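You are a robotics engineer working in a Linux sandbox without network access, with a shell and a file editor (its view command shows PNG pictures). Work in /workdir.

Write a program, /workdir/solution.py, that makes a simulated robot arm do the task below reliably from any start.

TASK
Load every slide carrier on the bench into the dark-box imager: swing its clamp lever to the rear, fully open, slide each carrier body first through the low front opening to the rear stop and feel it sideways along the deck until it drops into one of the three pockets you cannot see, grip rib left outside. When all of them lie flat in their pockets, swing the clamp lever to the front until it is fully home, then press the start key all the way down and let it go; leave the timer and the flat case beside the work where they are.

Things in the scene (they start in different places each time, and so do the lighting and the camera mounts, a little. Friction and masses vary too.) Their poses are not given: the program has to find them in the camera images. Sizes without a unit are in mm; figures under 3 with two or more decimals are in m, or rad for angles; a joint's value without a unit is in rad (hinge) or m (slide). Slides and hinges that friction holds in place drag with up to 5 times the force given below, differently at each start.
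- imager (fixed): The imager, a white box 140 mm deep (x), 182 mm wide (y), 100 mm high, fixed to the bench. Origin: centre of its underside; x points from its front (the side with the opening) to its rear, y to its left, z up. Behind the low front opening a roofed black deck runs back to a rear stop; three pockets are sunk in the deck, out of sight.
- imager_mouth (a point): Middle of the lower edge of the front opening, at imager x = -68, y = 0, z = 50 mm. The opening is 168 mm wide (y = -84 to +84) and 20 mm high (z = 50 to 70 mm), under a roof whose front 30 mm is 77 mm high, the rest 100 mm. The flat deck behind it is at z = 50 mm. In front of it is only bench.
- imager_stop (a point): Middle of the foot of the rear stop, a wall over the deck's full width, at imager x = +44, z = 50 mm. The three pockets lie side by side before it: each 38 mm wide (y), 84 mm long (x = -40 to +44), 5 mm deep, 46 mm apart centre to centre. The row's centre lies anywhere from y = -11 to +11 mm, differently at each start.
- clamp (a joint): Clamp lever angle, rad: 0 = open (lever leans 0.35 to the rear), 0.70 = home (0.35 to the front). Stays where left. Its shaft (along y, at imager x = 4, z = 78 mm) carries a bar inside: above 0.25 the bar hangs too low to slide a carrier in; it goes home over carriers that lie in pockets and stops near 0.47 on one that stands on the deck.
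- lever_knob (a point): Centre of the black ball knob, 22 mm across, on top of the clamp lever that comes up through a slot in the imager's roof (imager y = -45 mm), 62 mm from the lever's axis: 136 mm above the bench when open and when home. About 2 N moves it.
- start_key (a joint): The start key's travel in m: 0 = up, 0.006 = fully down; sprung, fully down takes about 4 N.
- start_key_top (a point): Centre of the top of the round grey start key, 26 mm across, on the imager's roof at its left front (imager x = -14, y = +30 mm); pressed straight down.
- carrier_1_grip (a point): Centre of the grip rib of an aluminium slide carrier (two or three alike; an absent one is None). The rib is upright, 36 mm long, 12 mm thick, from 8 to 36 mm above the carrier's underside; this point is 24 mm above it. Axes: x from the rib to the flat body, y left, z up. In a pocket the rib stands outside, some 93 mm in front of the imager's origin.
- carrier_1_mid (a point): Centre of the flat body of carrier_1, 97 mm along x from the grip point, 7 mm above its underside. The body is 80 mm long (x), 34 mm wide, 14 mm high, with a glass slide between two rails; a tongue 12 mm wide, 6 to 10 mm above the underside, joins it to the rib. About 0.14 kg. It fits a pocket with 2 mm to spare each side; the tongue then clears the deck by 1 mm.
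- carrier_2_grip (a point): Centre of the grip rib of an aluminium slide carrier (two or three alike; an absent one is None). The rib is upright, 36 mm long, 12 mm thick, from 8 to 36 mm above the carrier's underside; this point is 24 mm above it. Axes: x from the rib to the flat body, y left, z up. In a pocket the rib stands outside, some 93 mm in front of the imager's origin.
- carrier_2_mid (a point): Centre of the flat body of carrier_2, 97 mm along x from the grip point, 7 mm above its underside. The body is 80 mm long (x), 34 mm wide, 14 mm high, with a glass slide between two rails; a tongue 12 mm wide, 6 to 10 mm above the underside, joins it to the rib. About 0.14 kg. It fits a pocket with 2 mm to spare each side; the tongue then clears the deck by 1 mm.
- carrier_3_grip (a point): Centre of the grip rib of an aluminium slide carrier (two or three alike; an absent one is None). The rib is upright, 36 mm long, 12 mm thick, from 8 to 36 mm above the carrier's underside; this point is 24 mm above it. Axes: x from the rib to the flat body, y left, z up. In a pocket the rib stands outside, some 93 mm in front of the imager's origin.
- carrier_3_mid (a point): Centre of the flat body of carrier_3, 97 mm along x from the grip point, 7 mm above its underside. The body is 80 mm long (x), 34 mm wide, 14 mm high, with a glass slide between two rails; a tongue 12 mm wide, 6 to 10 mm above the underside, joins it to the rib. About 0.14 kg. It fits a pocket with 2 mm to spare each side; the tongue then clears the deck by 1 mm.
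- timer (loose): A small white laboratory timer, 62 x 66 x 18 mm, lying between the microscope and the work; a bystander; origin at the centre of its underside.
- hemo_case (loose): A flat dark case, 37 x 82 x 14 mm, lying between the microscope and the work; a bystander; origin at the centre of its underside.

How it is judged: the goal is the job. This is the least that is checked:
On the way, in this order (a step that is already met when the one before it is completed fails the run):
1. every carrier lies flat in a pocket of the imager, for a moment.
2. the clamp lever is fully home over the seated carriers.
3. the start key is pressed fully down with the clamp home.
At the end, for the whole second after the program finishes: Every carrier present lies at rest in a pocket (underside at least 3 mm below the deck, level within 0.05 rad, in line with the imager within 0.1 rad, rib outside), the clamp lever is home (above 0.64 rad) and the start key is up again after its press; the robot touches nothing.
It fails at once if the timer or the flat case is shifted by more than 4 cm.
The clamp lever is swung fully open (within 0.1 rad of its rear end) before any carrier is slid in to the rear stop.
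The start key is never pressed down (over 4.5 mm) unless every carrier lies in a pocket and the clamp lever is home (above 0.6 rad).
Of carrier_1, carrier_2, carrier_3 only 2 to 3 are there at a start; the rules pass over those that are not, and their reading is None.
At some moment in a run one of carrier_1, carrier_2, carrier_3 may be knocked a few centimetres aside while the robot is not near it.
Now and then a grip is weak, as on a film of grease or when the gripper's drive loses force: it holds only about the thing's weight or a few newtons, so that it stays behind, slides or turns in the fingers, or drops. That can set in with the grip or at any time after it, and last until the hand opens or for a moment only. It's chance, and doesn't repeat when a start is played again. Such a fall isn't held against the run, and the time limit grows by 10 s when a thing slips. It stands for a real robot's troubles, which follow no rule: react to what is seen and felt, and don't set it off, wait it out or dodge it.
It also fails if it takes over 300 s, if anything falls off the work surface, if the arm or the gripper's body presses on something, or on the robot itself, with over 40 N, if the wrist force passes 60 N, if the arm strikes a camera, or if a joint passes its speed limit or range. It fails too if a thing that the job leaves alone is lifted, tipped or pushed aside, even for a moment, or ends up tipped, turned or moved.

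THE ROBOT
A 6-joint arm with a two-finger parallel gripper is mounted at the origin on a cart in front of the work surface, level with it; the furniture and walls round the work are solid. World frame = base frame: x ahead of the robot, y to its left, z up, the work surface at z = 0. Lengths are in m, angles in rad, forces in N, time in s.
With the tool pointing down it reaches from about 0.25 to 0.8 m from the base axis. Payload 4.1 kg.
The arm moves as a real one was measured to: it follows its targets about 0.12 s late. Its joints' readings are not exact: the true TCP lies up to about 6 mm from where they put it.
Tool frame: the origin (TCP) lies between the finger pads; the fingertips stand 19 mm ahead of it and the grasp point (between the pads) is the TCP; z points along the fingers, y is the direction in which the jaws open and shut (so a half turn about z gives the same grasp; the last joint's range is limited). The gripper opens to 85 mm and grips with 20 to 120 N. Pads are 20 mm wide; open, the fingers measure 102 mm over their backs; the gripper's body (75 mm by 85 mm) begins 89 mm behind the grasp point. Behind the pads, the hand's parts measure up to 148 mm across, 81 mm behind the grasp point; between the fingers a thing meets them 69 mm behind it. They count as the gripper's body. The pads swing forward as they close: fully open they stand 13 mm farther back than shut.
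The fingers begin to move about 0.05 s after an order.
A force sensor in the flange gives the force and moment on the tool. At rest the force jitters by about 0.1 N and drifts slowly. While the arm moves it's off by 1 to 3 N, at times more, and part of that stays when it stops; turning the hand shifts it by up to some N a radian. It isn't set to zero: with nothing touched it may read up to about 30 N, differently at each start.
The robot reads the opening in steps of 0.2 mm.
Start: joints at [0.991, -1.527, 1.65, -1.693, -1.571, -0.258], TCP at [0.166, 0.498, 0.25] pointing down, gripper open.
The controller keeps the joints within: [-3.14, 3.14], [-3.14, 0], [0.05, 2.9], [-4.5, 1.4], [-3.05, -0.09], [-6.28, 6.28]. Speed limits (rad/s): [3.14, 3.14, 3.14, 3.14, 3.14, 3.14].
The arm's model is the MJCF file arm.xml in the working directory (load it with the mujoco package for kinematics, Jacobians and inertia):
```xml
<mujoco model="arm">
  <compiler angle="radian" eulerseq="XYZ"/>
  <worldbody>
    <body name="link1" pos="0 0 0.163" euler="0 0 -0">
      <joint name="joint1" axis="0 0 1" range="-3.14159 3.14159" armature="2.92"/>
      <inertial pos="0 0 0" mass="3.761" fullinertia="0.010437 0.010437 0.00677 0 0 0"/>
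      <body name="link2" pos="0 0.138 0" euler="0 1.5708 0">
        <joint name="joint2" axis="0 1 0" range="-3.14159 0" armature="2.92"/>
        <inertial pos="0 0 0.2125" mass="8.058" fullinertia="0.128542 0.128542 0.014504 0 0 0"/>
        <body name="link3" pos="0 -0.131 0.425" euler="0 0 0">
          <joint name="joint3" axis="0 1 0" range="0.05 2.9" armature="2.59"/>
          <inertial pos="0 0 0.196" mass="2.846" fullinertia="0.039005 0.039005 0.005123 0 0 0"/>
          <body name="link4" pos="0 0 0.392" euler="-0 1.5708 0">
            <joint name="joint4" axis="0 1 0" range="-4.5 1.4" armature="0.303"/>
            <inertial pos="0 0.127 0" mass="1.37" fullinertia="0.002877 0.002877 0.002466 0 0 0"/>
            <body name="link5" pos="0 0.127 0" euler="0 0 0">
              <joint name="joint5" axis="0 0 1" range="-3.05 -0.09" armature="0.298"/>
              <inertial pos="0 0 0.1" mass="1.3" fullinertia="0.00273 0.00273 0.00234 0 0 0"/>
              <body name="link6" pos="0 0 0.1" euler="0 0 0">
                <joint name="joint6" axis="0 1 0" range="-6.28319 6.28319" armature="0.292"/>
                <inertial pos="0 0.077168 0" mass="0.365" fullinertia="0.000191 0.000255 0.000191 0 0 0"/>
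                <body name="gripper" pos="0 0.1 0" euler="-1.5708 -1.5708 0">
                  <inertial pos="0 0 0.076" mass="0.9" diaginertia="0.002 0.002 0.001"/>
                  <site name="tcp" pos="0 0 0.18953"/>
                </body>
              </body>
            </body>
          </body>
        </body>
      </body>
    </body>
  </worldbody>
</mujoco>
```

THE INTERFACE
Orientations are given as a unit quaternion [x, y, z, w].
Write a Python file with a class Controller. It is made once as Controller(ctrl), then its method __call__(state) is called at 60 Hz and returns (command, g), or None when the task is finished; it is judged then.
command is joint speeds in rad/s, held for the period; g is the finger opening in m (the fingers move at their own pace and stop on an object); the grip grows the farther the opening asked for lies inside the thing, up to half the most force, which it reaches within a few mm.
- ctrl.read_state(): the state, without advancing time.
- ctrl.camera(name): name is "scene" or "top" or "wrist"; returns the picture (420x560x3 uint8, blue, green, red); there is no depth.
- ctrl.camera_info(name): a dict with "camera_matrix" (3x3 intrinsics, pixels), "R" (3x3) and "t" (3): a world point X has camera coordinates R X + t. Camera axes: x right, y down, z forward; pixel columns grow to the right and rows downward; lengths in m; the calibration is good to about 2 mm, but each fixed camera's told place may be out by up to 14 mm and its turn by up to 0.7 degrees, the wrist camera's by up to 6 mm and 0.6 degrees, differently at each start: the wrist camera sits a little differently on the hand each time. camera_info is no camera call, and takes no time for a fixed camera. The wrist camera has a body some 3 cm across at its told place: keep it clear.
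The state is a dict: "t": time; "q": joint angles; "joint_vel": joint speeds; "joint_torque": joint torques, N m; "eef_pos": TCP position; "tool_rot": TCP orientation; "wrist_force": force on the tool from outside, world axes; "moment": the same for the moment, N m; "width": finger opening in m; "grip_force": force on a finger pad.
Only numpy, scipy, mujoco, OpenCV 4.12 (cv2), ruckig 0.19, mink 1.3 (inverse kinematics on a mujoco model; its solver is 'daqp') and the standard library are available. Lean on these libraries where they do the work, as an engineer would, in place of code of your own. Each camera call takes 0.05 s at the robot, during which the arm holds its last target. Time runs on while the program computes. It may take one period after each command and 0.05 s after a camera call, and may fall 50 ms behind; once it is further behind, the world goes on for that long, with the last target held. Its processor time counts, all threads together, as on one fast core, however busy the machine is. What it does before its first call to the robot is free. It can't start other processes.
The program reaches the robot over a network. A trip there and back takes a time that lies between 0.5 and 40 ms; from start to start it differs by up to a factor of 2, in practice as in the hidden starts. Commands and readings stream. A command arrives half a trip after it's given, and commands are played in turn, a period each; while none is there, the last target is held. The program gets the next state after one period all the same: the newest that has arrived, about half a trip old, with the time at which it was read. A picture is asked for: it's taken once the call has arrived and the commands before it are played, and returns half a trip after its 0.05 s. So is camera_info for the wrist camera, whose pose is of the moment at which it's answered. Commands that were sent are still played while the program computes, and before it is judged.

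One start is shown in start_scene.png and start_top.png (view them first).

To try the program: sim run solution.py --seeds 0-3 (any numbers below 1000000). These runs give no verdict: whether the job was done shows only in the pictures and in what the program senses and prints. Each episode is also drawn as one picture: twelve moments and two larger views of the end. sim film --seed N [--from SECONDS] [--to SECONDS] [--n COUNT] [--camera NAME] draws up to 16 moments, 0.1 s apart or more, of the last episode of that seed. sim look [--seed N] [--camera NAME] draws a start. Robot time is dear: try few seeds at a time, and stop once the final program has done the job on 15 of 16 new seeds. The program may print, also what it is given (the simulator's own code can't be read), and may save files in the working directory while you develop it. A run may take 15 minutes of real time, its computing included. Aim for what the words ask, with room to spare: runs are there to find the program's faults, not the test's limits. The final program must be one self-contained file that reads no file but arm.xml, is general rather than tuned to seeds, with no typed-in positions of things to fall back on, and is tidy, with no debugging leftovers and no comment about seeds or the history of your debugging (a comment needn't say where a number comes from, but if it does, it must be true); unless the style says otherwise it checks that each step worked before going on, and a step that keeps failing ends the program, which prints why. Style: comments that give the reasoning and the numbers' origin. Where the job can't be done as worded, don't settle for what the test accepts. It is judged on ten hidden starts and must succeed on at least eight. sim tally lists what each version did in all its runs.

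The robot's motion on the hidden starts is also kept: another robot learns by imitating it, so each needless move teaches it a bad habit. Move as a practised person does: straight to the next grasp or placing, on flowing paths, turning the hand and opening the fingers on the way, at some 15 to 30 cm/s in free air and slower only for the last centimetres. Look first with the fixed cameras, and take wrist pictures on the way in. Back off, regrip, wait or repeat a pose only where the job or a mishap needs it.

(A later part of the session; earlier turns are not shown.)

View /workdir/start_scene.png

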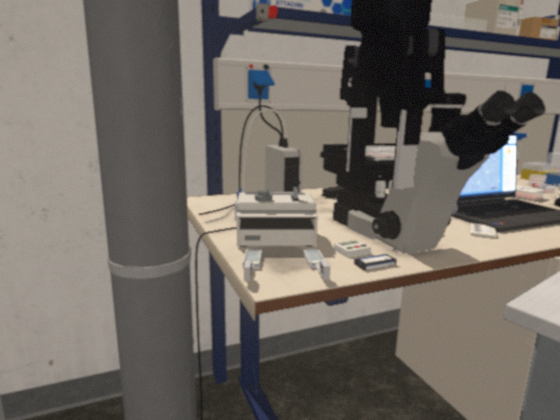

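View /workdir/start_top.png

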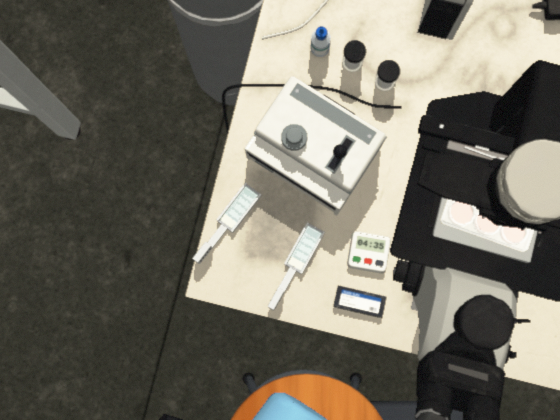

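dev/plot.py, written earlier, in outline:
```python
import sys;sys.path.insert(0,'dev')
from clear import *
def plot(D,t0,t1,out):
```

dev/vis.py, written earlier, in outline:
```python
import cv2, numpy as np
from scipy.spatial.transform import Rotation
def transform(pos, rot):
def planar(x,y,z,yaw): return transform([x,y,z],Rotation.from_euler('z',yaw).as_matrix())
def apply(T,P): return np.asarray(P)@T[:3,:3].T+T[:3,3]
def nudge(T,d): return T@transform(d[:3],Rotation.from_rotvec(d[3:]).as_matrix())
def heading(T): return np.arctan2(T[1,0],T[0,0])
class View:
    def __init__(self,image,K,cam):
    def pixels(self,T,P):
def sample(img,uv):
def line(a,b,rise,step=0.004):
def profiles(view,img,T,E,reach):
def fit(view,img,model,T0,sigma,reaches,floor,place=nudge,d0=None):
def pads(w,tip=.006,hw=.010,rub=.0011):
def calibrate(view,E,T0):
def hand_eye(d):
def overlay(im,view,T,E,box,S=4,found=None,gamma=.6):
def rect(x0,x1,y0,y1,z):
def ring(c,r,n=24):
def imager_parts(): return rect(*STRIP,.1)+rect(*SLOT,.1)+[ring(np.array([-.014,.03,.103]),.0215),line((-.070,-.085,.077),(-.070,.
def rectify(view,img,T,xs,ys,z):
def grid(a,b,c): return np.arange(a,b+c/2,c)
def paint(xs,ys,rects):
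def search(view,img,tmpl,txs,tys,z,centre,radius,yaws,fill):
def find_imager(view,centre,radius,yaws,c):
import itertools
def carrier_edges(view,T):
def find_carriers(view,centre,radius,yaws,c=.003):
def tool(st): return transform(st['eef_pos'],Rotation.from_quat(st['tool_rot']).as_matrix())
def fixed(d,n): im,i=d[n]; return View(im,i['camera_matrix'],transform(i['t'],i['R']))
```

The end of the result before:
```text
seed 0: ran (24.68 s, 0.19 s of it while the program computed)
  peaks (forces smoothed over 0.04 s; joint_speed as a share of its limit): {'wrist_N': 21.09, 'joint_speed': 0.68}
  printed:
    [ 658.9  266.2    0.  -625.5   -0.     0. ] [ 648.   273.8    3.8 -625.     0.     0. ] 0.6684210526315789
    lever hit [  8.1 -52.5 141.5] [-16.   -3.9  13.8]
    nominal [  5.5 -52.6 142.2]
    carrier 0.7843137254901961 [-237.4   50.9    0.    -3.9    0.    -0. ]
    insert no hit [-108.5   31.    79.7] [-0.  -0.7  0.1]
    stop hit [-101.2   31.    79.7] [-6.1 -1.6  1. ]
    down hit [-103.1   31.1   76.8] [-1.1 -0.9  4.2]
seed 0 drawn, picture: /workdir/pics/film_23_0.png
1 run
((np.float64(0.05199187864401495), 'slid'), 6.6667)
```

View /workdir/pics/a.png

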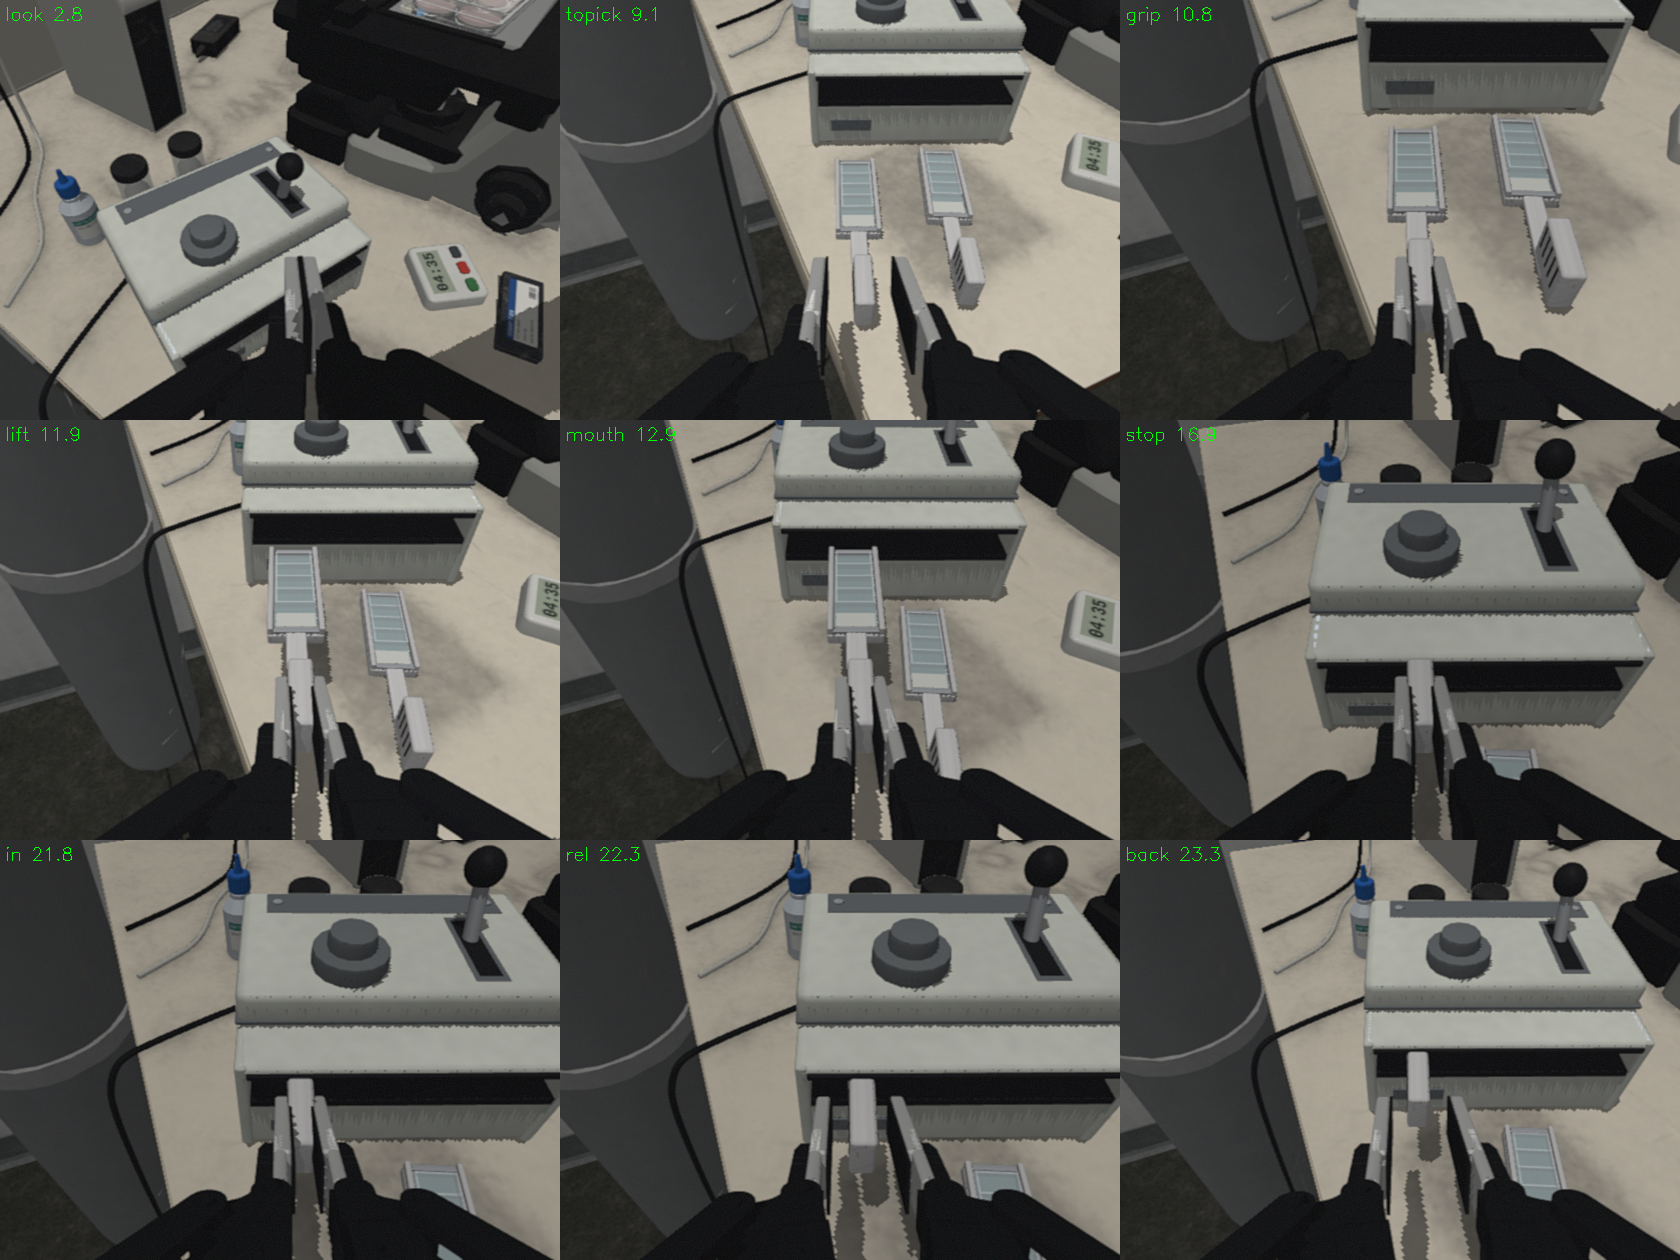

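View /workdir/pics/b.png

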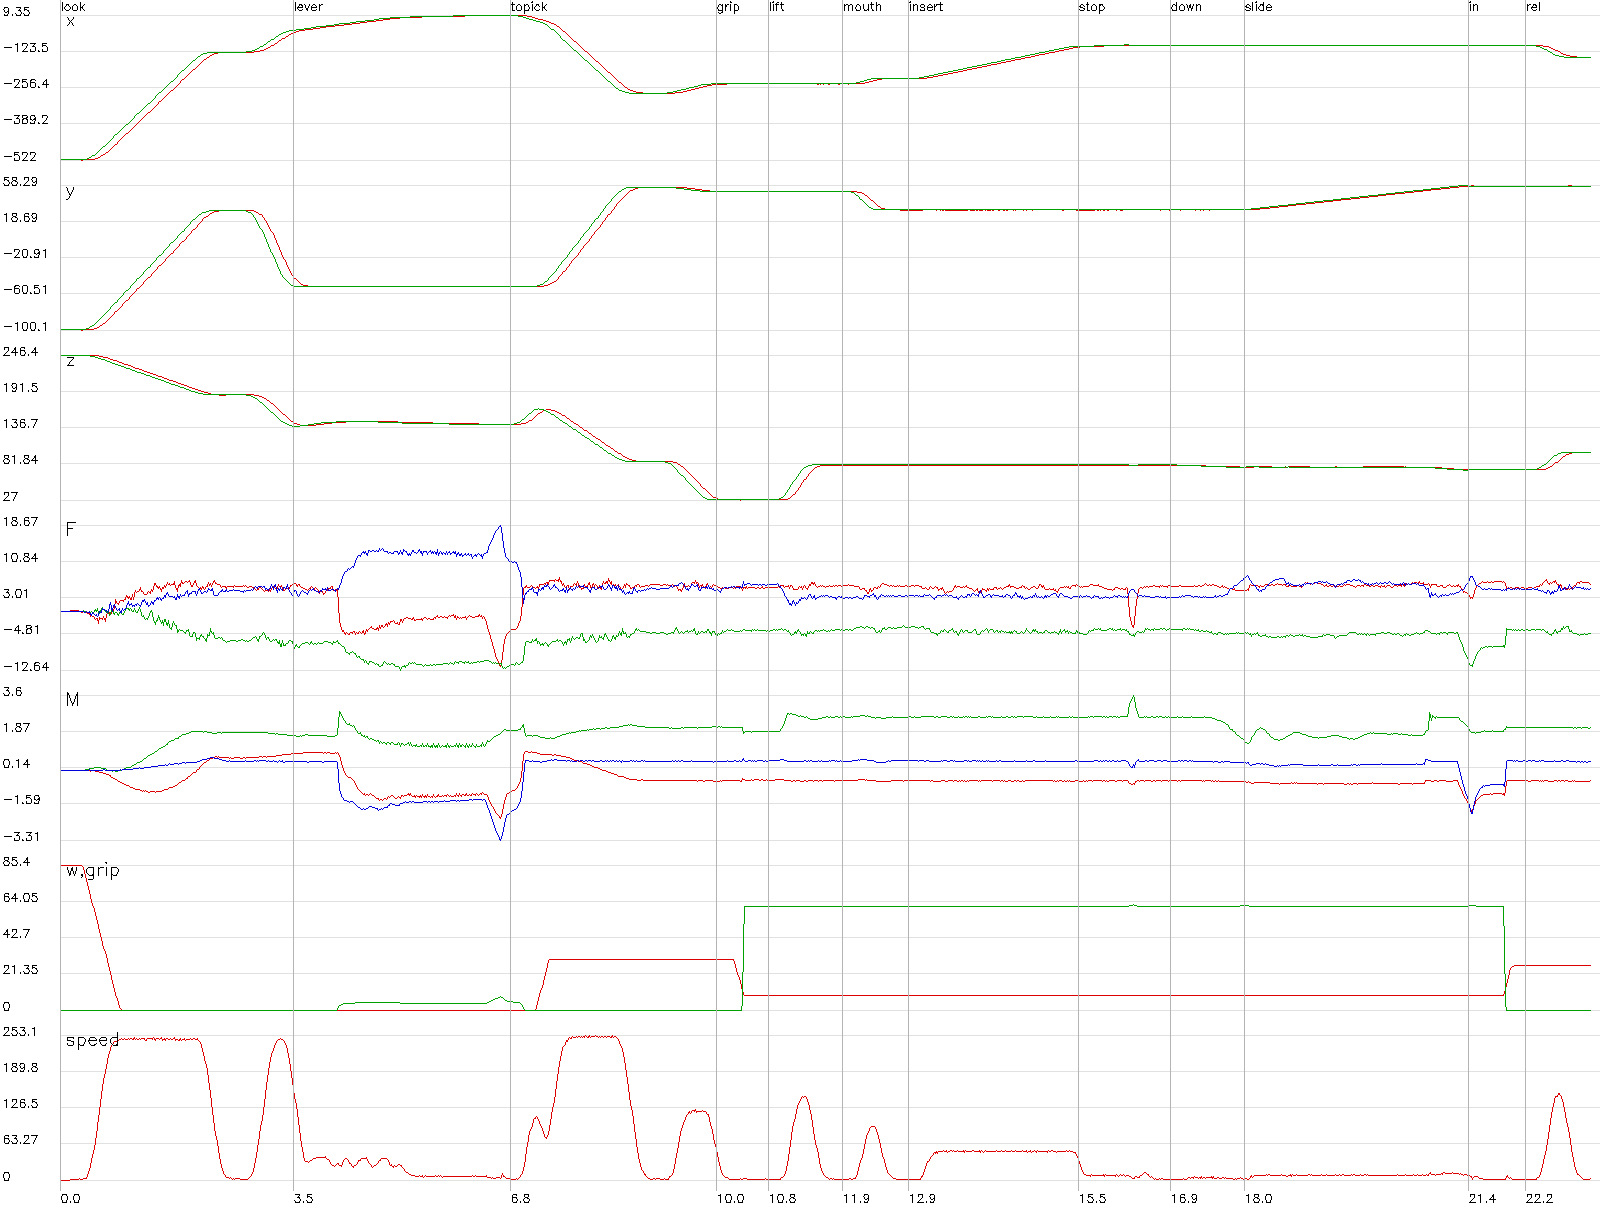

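```bash
cd /workdir; cp data/run.pkl data/run0.pkl; python - <<'E'
import sys;sys.path.insert(0,'dev')
from plot import *
D=pickle.load(open('data/run0.pkl','rb')); plot(D,15.8,22.2,'pics/b.png'); plot(D,9.7,13.5,'pics/a.png')
print([(round(l[0]['t'],2),l[0]['width']) for l in D['log'][::20] if 10.4<l[0]['t']<12])
E
```

View /workdir/pics/b.png

View /workdir/pics/a.png

```text
[(10.41, 0.008400000000000001), (10.74, 0.008400000000000001), (11.14, 0.008400000000000001), (11.47, 0.008400000000000001), (11.81, 0.008400000000000001)]
```

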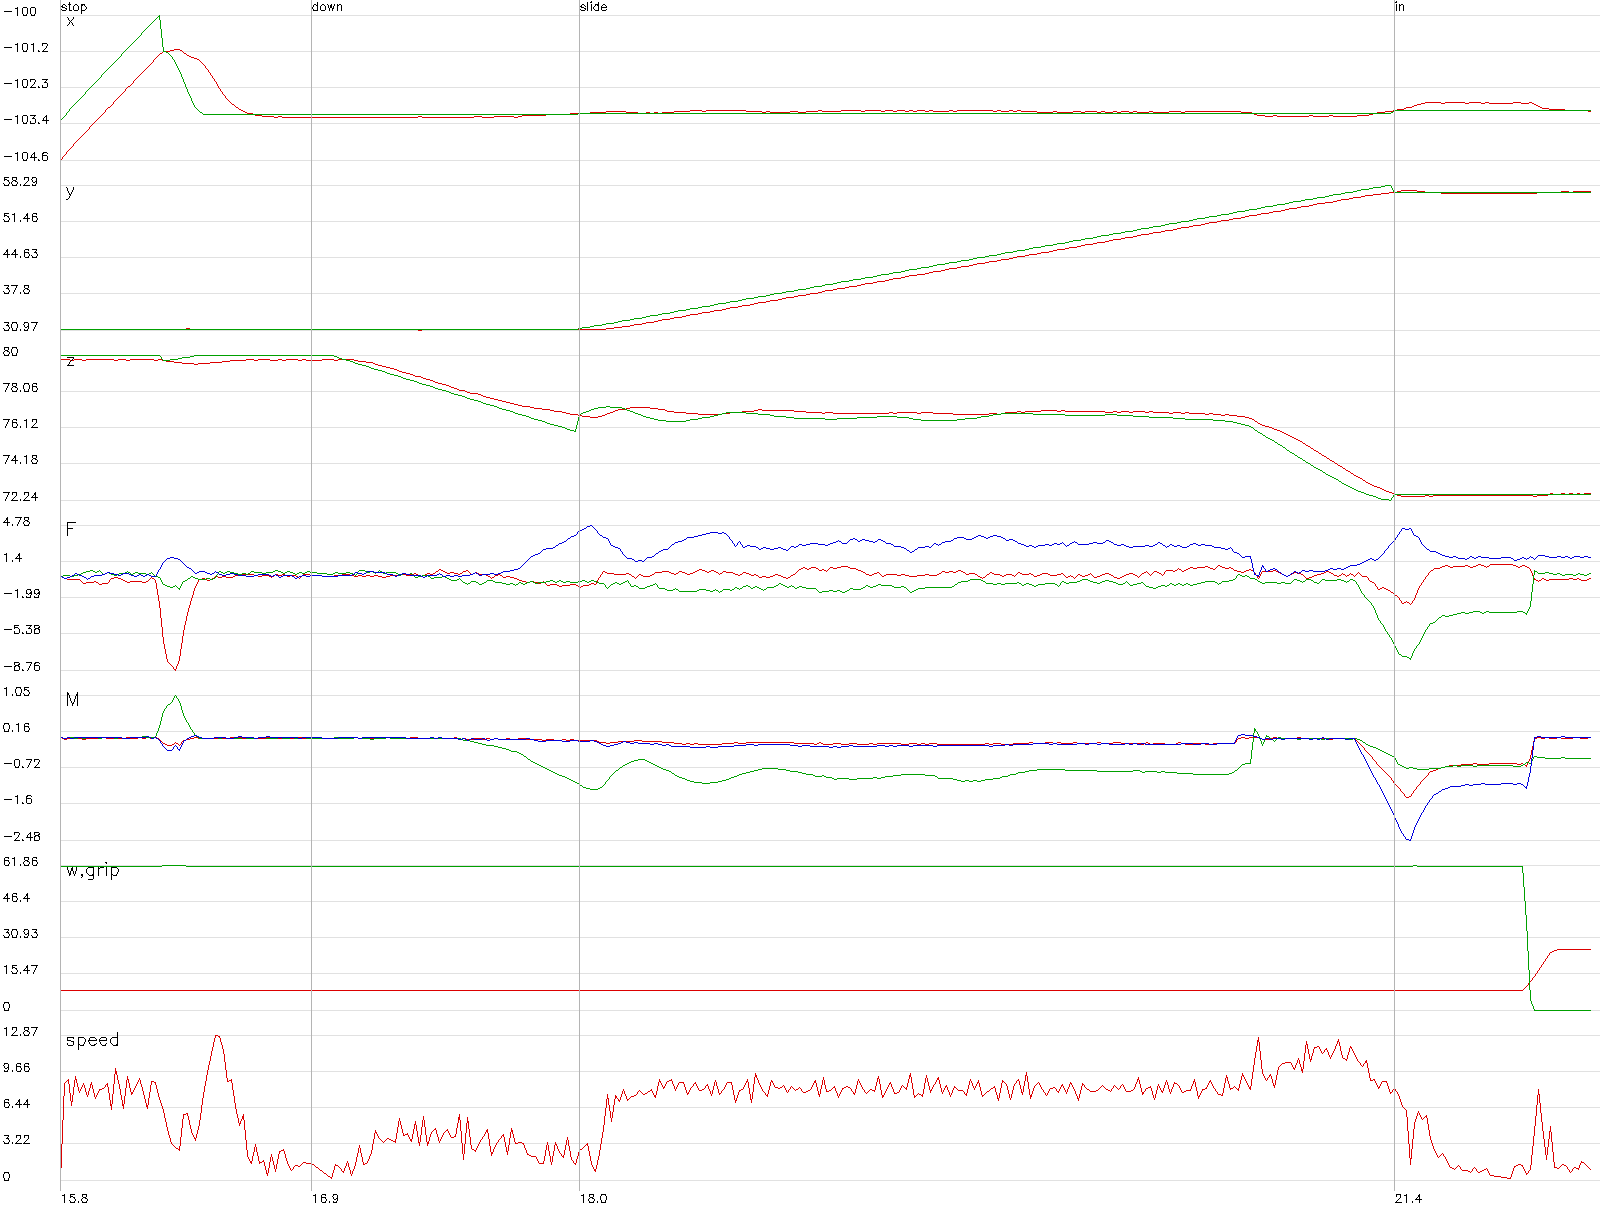

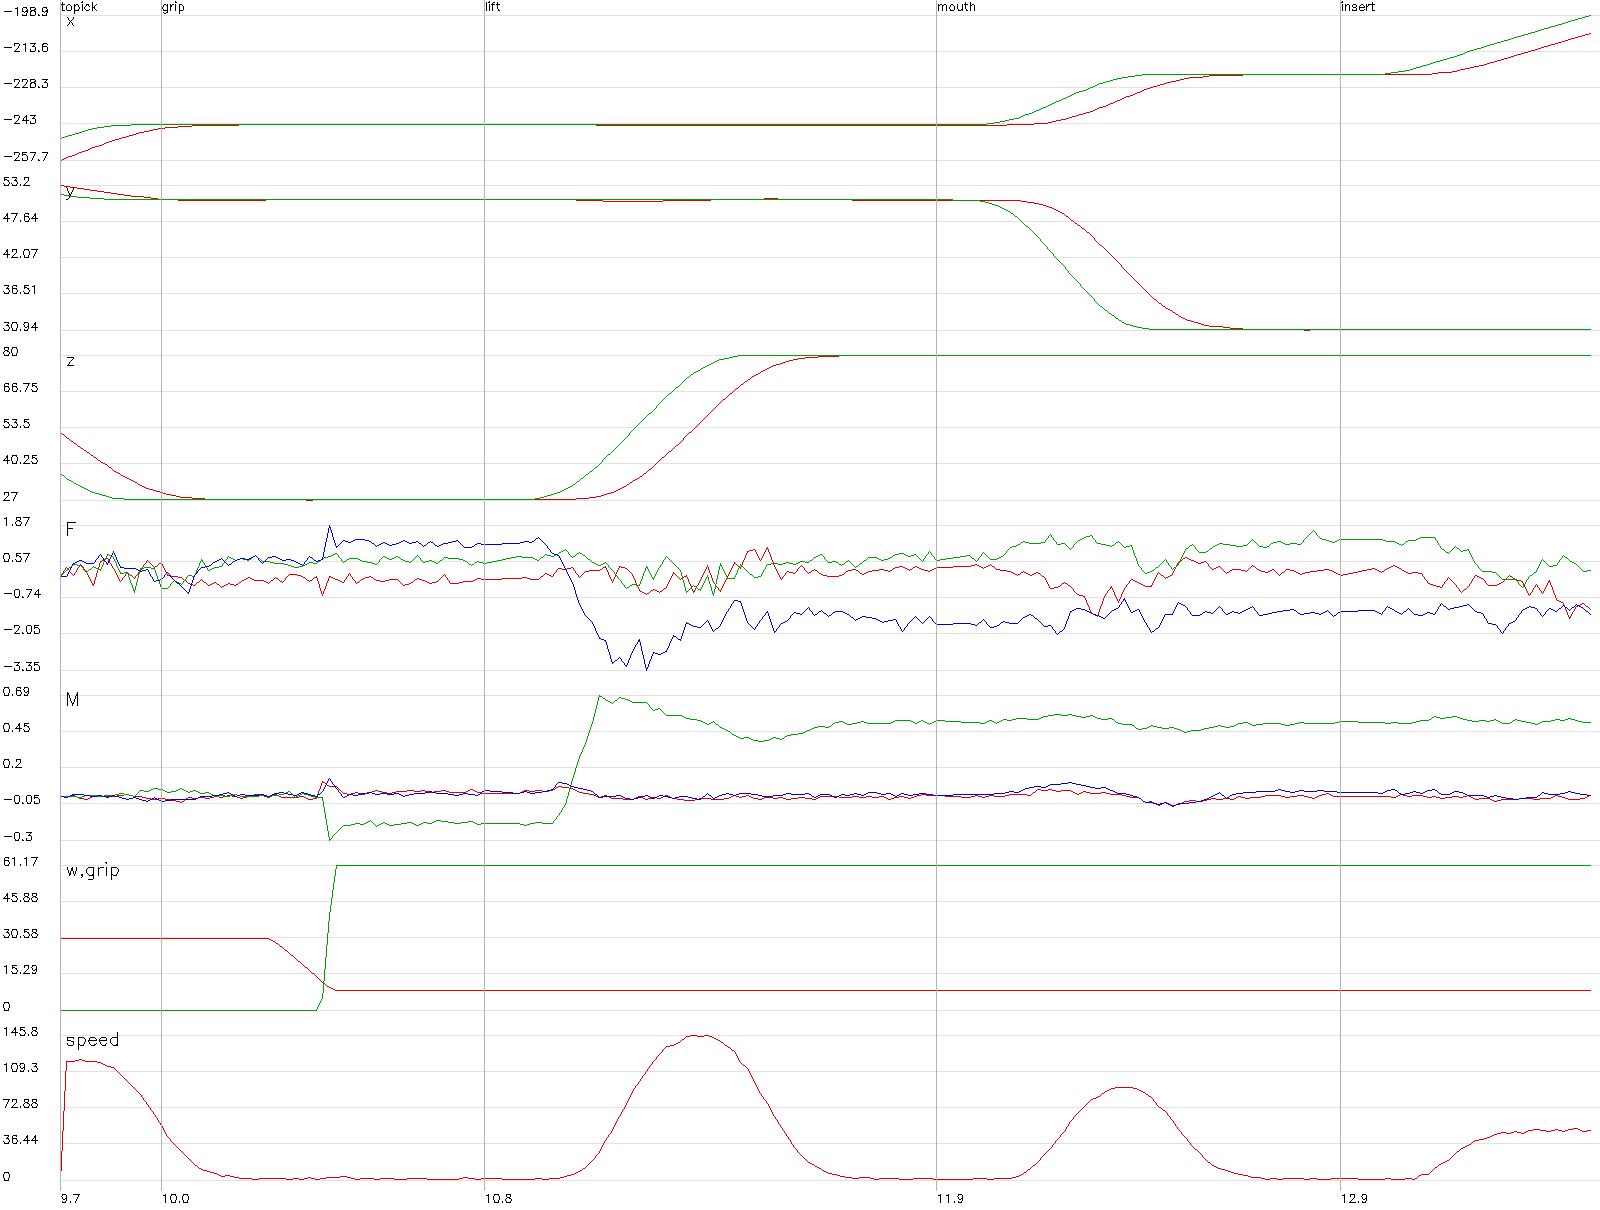

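```bash
cd /workdir; cat > dev/t10.py <<'E'
import sys;sys.path.insert(0,'dev')
from vis import *
import pickle,glob
from scipy.optimize import least_squares
np.set_printoptions(precision=1,suppress=True,linewidth=170)
D=pickle.load(open('data/run0.pkl','rb'))
V=[(View(p[1],D['K'],p[2]),D['I'],p[1]) for p in D['pics']]
V=[V[k] for k in (0,1,3,5,8)]
for f in sorted(glob.glob('data/ey_*')):
    P=pickle.load(open(f,'rb'))[0]; d=P[0]; im,i=d['wrist']; K=i['camera_matrix']
    H=calibrate(View(im,K,np.eye(4)),pads(.0854),hand_eye(d))[0]; v=View(P[1]['wrist'][0],K,H@inv(tool(P[1]['st'])))
    V.append((v,find_imager(v,(.65,.275,0),.04,grid(-.65,-.5,.03),.002)[0][1],P[1]['wrist'][0]))
names='sx0 sx1 sw lx0 lx1 ly0 ly1 lipx lipz mouthx mouthw'.split()
p0=np.array([39,63,75,-29.6,34,-54.5,-35.8,-70,75,-68,84.])
def model(p):
    sx0,sx1,sw,lx0,lx1,ly0,ly1,lx,lz,mx,mw=p/1e3
    return rect(sx0,sx1,-sw,sw,.1005)+rect(lx0,lx1,ly0,ly1,.1005)+[line((mx,-.08,.05),(mx,.08,.05),(0,0,-1)),line((lx,-.08,.070),(lx,.08,.070),(0,0,1)),
      line((mx,mw,.05),(mx+.012,mw,.05),(0,1,0)),line((mx,-mw,.05),(mx+.012,-mw,.05),(0,-1,0))]
O=[]
parts=model(p0); gid=np.concatenate([[k]*len(p) for k,p in enumerate(parts)])
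for k,(v,T,im) in enumerate(V):
    T,q,_,F=fit(v,v.grey,np.concatenate(parts),T,[.01,.01,.005,1e-4,1e-4,.03],(6,3,2),.04)
    print(round(q,2),xyzy(T),np.array([np.median(F[2][(gid==k)&F[1]]) for k in range(len(parts))]))
    if k in(0,1,3,4): O.append(overlay(im,v,T,F[3],(80 if k==0 else 170,100 if k==0 else 0,470 if k==0 else 560,400 if k==0 else 300),2.5,F))
cv2.imwrite('pics/a.png',np.vstack([np.hstack(O[:2]),np.hstack(O[2:])]))
E
python dev/t10.py 2>/dev/null
```

View /workdir/pics/a.png

```text
0.58 [ 649.6  270.5    0.2 -628.9    0.     0. ] [-0.  -0.  -0.3 -0.1  0.2 -0.1 -0.  -0.   0.1  2.1 -0.2 -0.1]
0.21 [ 648.6  276.     4.4 -635.2    0.     0. ] [ nan  nan  nan  nan  nan  nan  nan -0.3  0.5  0.   1.7 -0.1]
0.19 [ 649.8  275.     3.8 -627.9    0.     0. ] [ nan  nan  nan  nan  nan  nan  nan  0.   3.6  0.   nan -0. ]
0.54 [ 654.   265.9   -4.6 -624.5    0.     0. ] [ 0.1 -0.1  0.   nan  nan -0.6  0.4  0.3  0.1  0.1  0.6  0.2]
0.59 [ 654.9  263.8   -6.4 -627.     0.     0. ] [ 0.1  0.2  0.1  nan  1.8 -0.3  0.5  0.3 -1.2  0.   nan -0. ]
0.63 [ 647.4  272.6   -2.8 -580.9   -0.     0. ] [ 0.5  0.2  0.   1.   1.2 -0.3  0.4  0.1  nan  0.1  nan  nan]
0.59 [ 635.5  270.2   -2.5 -558.1   -0.     0. ] [ 0.3  0.2 -0.   nan  1.1  0.1  0.5  0.1  nan  0.   nan  nan]
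0.57 [ 654.5  283.    -3.2 -595.5   -0.     0. ] [ 0.4  0.2 -0.   nan  1.3 -0.4  0.2  0.1  nan  0.   nan  nan]
0.57 [ 657.9  276.3   -3.9 -613.    -0.    -0. ] [ 0.3  0.2  0.2  1.6  1.2 -0.2  0.1  0.3  nan  0.   nan  nan]
0.69 [ 640.   271.    -2.3 -618.6   -0.     0. ] [ 0.1  0.  -0.   0.7  0.6 -0.2 -0.  -0.   nan  0.1  nan  nan]
```

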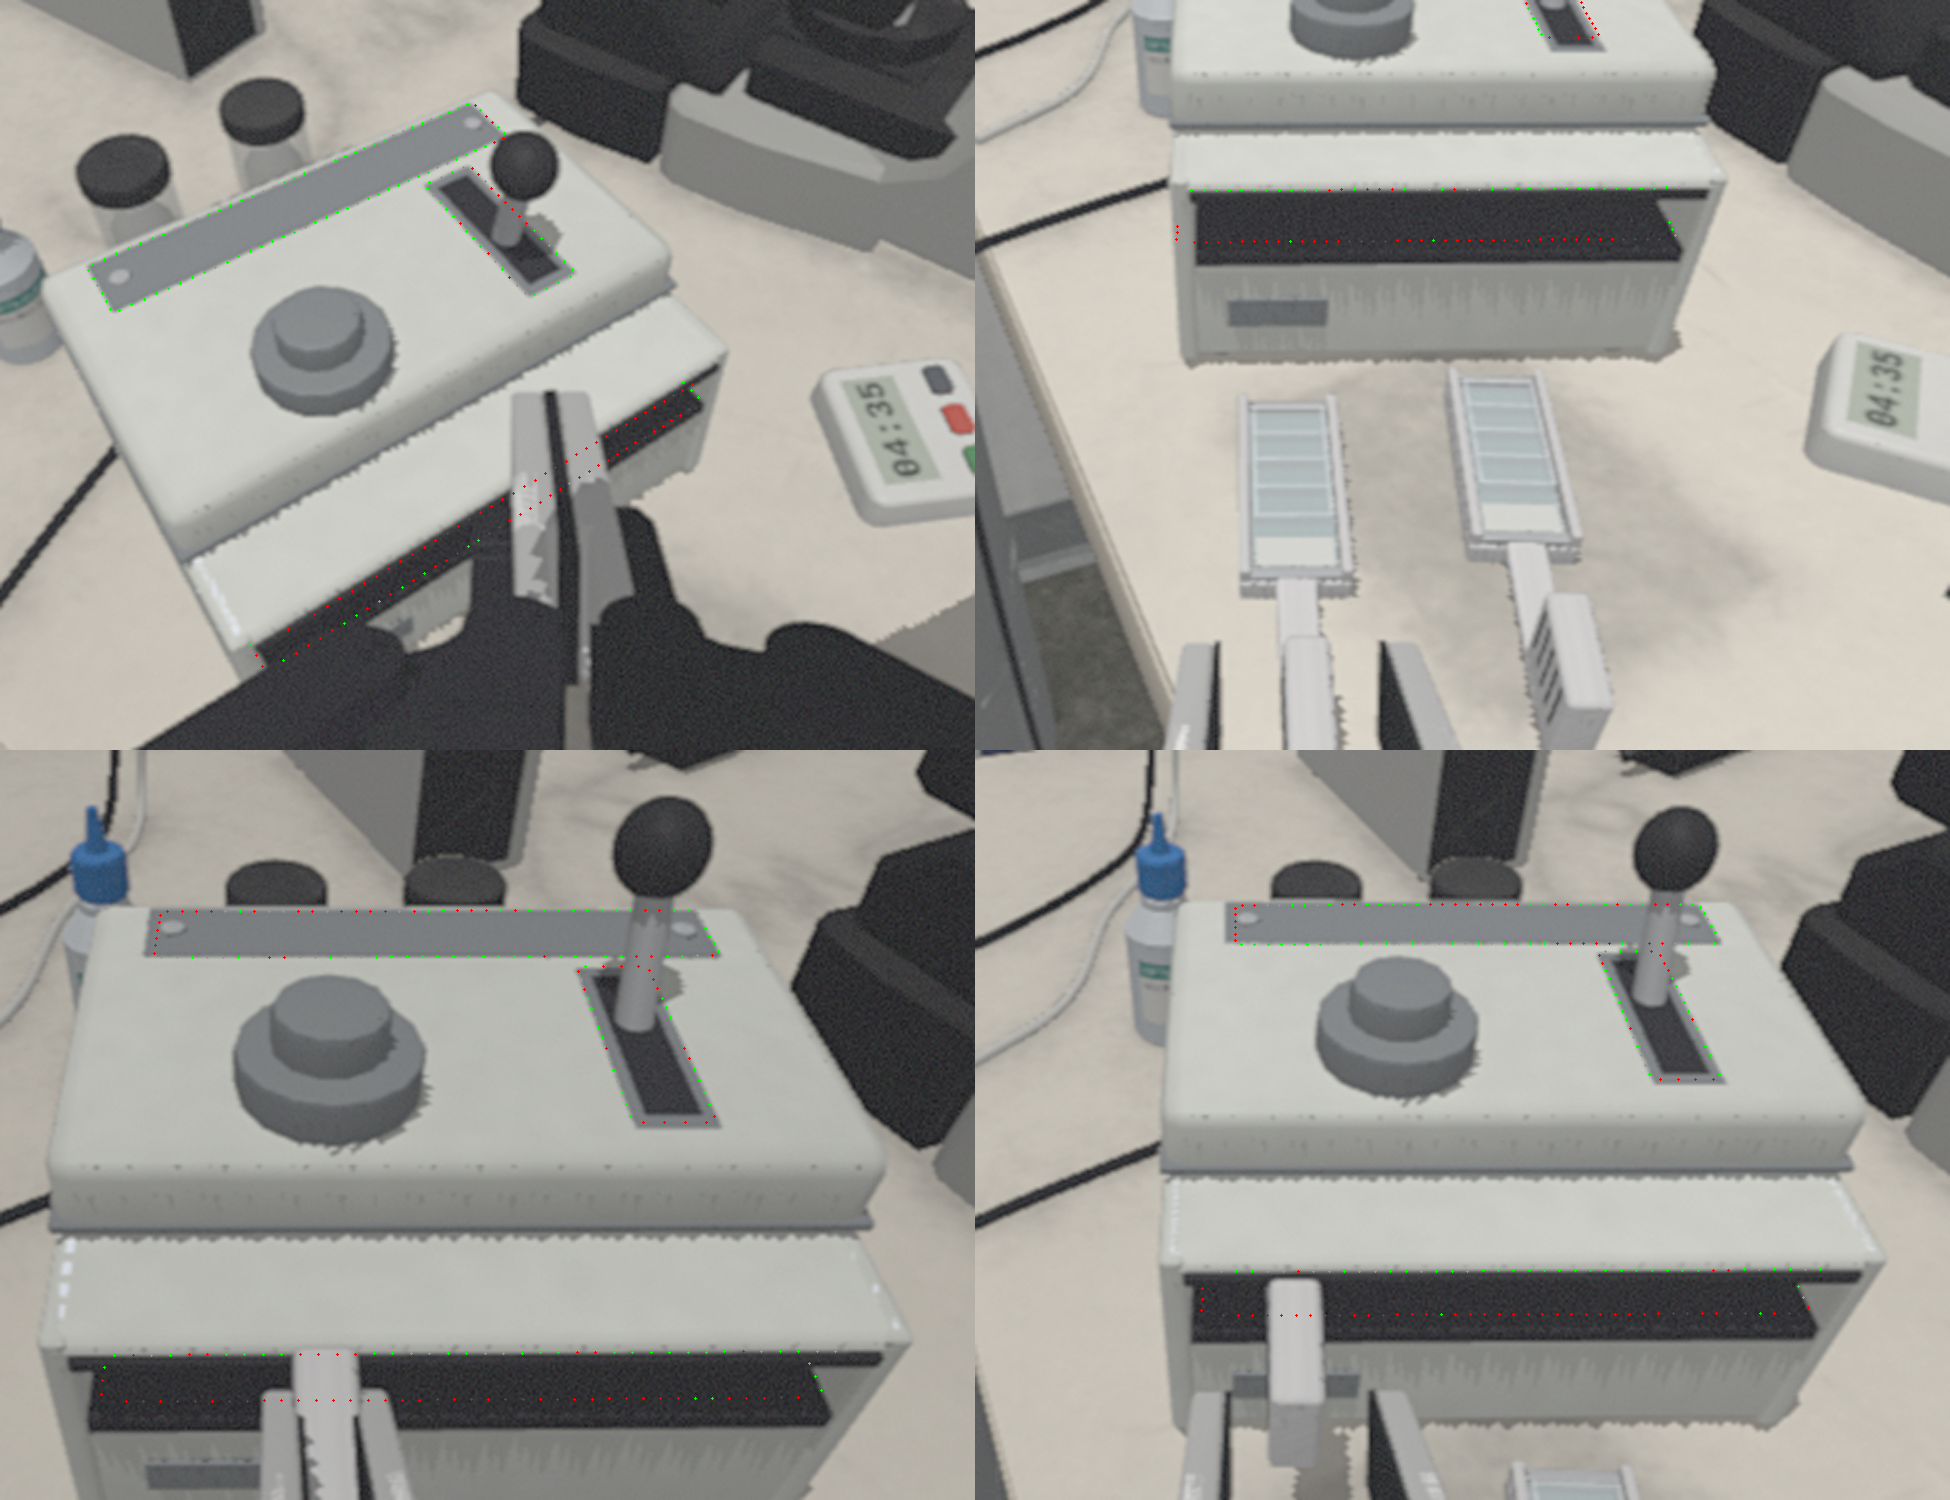

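```bash
cd /workdir; cat > dev/t11.py <<'E'
import sys;sys.path.insert(0,'dev')
from vis import *
import pickle,glob
from scipy.optimize import least_squares
np.set_printoptions(precision=1,suppress=True,linewidth=170)
D=pickle.load(open('data/run0.pkl','rb'))
V=[(View(p[1],D['K'],p[2]),0,p[1]) for p in D['pics']]; V=[V[k] for k in (0,1,3,5,6,8)]
P=pickle.load(open('data/ex_3409250.pkl','rb'))[0]
V+=[(View(P[k]['wrist'][0],D['K'],D['H']@inv(tool(P[k]['st']))),0,P[k]['wrist'][0]) for k in(1,2)]
T=[planar(.650,.271,0,-.628)]
for f in sorted(glob.glob('data/ey_*')):
    P=pickle.load(open(f,'rb'))[0]; d=P[0]; im,i=d['wrist']; K=i['camera_matrix']
    H=calibrate(View(im,K,np.eye(4)),pads(.0854),hand_eye(d))[0]
    for k in (3,1): v=View(P[k]['wrist'][0],K,H@inv(tool(P[k]['st']))); V.append((v,len(T),P[k]['wrist'][0]))
    U=find_imager(v,(.65,.275,0),.04,grid(-.65,-.5,.03),.002)[0][1]
    T.append(fit(v,v.grey,np.concatenate(imager_parts()),U,[.01,.01,.005,1e-4,1e-4,.03],(6,3,2),.04)[0])
names='sx0 sx1 sw lx0 lx1 ly0 ly1 lipx lipz platez platew sz'.split()
p=np.array([39,63,75,-29.6,34,-54.5,-35.8,-68,74,44,84.,100.5]); p00=p.copy()
def ln(a,b,r,n): a,b=np.array(a,float),np.array(b,float); return line(a,b,r,np.linalg.norm(b-a)/(n+.5))
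def model(p):
    sx0,sx1,sw,lx0,lx1,ly0,ly1,lx,lz,pz,pw,z=p/1e3
    R=lambda x0,x1,y0,y1,a,b:[ln((x0,y0,z),(x0,y1,z),(-1,0,0),a),ln((x1,y0,z),(x1,y1,z),(1,0,0),a),ln((x0,y0,z),(x1,y0,z),(0,-1,0),b),ln((x0,y1,z),(x1,y1,z),(0,1,0),b)]
    return R(sx0,sx1,-sw,sw,30,8)+R(lx0,lx1,ly0,ly1,5,14)+[ln((-.068,-.08,pz),(-.068,.08,pz),(0,0,-1),30),ln((lx,-.08,lz),(lx,.08,lz),(1,0,1),30),
      ln((-.068,pw,pz+.001),(-.068,pw,.05),(0,1,0),4),ln((-.068,-pw,pz+.001),(-.068,-pw,.05),(0,-1,0),4)]
parts=model(p); gid=np.concatenate([[k]*len(q) for k,q in enumerate(parts)])
for reach in (7,5,3,2,2):
    E=np.concatenate(model(p)); obs=[]
    for v,k,im in V:
        uv,n,s,st=profiles(v,v.grey,T[k],E,reach); j=np.clip(st.argmax(1),1,len(s)-2); i=np.arange(len(j)); lo,mid,hi=st[i,j-1],st[i,j],st[i,j+1]
        ok=(mid>.1)&(mid>=lo)&(mid>=hi); obs.append((uv+(s[j]+.25*(lo-hi)/np.minimum(lo-2*mid+hi,-1e-9))[:,None]*n,n,ok))
    def pose(x,k): d=x[12+4*k:16+4*k]/1e3; return T[k]@planar(*d)
    def res(x,each=False):
        E=np.concatenate(model(x[:12]))[:,0]; r=[np.where(ok,((v.pixels(pose(x,k),E)-o)*n).sum(1),np.nan if each else 0) for (v,k,_),(o,n,ok) in zip(V,obs)]
        return r if each else np.concatenate(r+[(x[:12]-p00)*np.r_[[.05]*11,3]])
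    x=least_squares(res,np.r_[p,np.zeros(4*len(T))],loss='cauchy',f_scale=reach/5).x
    rr=res(x,True); p=x[:12]; T=[pose(x,k) for k in range(len(T))]
print(dict(zip(names,p.round(1).tolist()))); print(np.array([xyzy(t)[:4] for t in T]))
E=np.concatenate(model(p))
for r,(v,k,im) in zip(rr,V):
    U,q,_,_=fit(v,v.grey,E,T[k],[.004,.004,.004,1e-4,1e-4,.01],(4,2,2),.06)
    print(k,np.array([np.nanmedian(r[gid==g]) for g in range(len(parts))]),xyzy(inv(T[k])@U)[:4],round(q,2))
E
python dev/t11.py 2>/dev/null
```

```text
{'sx0': 40.8, 'sx1': 65.0, 'sw': 75.0, 'lx0': -27.9, 'lx1': 35.9, 'ly0': -54.9, 'ly1': -36.0, 'lipx': -67.7, 'lipz': 73.3, 'platez': 45.4, 'platew': 85.5, 'sz': 100.5}
[[ 649.3  271.5   -2.1 -624.6]
 [ 645.1  274.5   -1.2 -581.6]
 [ 633.3  272.1   -0.8 -558.3]
 [ 652.1  285.2   -1.1 -596.9]
 [ 655.4  278.7   -1.4 -614.6]
 [ 637.8  272.9   -0.8 -618.7]]
0 [ 1.1 -0.9 -1.7  1.4  0.2 -0.6 -1.3  1.7  0.3  0.2  nan  0.3] [-0.8 -0.7  1.8 -2.1] 0.75
0 [ nan  nan  nan  nan -0.3  nan -0.4  1.5 -0.1 -0.1  nan -0.2] [-0.4 -0.3  0.1 -7.6] 0.37
0 [ nan  nan  nan  nan -0.4  nan -0.5  1.  -0.1 -0.1  nan  0.2] [ 0.3 -0.7 -0.2 -4.6] 0.45
0 [ 0.8 -0.1  0.2 -0.9  0.  -0.1  0.   0.   0.1 -0.2  nan  1.7] [-0.4  0.4  0.6  0.5] 0.72
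0 [ 0.3 -0.2  0.3 -0.3 -0.2  0.1  0.1 -0.1 -0.1 -0.   nan  1.6] [-0.1  0.2  0.1  0.7] 0.67
0 [-0.2  0.3  0.5 -0.2 -0.4  0.4  0.3 -0.1 -0.4  0.3  nan  1.4] [-0.1  0.1 -0.2 -2. ] 0.75
0 [ nan  nan  nan  nan  nan  nan  nan  nan -1.7  nan  nan -1.1] [-1.3 -0.6 -1.1 -0.9] 0.34
0 [-1.6  nan -0.6  nan -1.7  1.6 -0.3  0.5 -1.7  nan  1.5  0.6] [-2.  -0.3  0.7  0.8] 0.56
1 [ nan  nan  nan  nan  nan  nan  nan  nan  0.   nan  nan -0.1] [-1.9  1.3  3.4 -0.6] 0.19
1 [-0.1 -0.1 -0.   0.1 -0.   0.1  0.  -0.1 -0.   0.   nan  nan] [-0. -0. -0.  0.] 0.82
2 [nan nan nan nan nan nan nan nan  0. -0. nan -0.] [-1.6  1.4  2.9 -0.1] 0.3
2 [-0.1  0.   0.   0.2 -0.  -0.2 -0.1 -0.2  0.2  0.1 -1.5 -0.7] [ 0.   0.  -0.1  0.1] 0.75
3 [ nan  nan  nan  nan  nan  nan  nan  nan  0.   nan  nan -0.8] [-0.1 -0.5  0.1 -0.7] 0.16
3 [-0.1 -0.  -0.1 -0.   0.   0.1  0.  -0.1  0.  -0.1 -1.7  nan] [ 0.   0.  -0.1 -0. ] 0.8
4 [nan nan nan nan nan nan nan nan 0.2 nan nan 0.2] [ 0.1  0.1  0.  -0.1] 0.16
4 [-0.1  0.1 -0.2  0.1  0.   0.1  0.  -0.1 -0.2 -0.1  nan  nan] [-0.  -0.  -0.1  0.2] 0.81
5 [ nan  nan  nan  nan  nan  nan  nan  nan -0.   0.1  nan -0.4] [-1.5  0.8  2.6 -0.4] 0.33
5 [ 0.3  0.   0.   0.4  0.4 -0.1  0.4 -0.  -0.4 -0.  -0.9  0.3] [ 0.1  0.  -0.  -0.1] 0.76
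```

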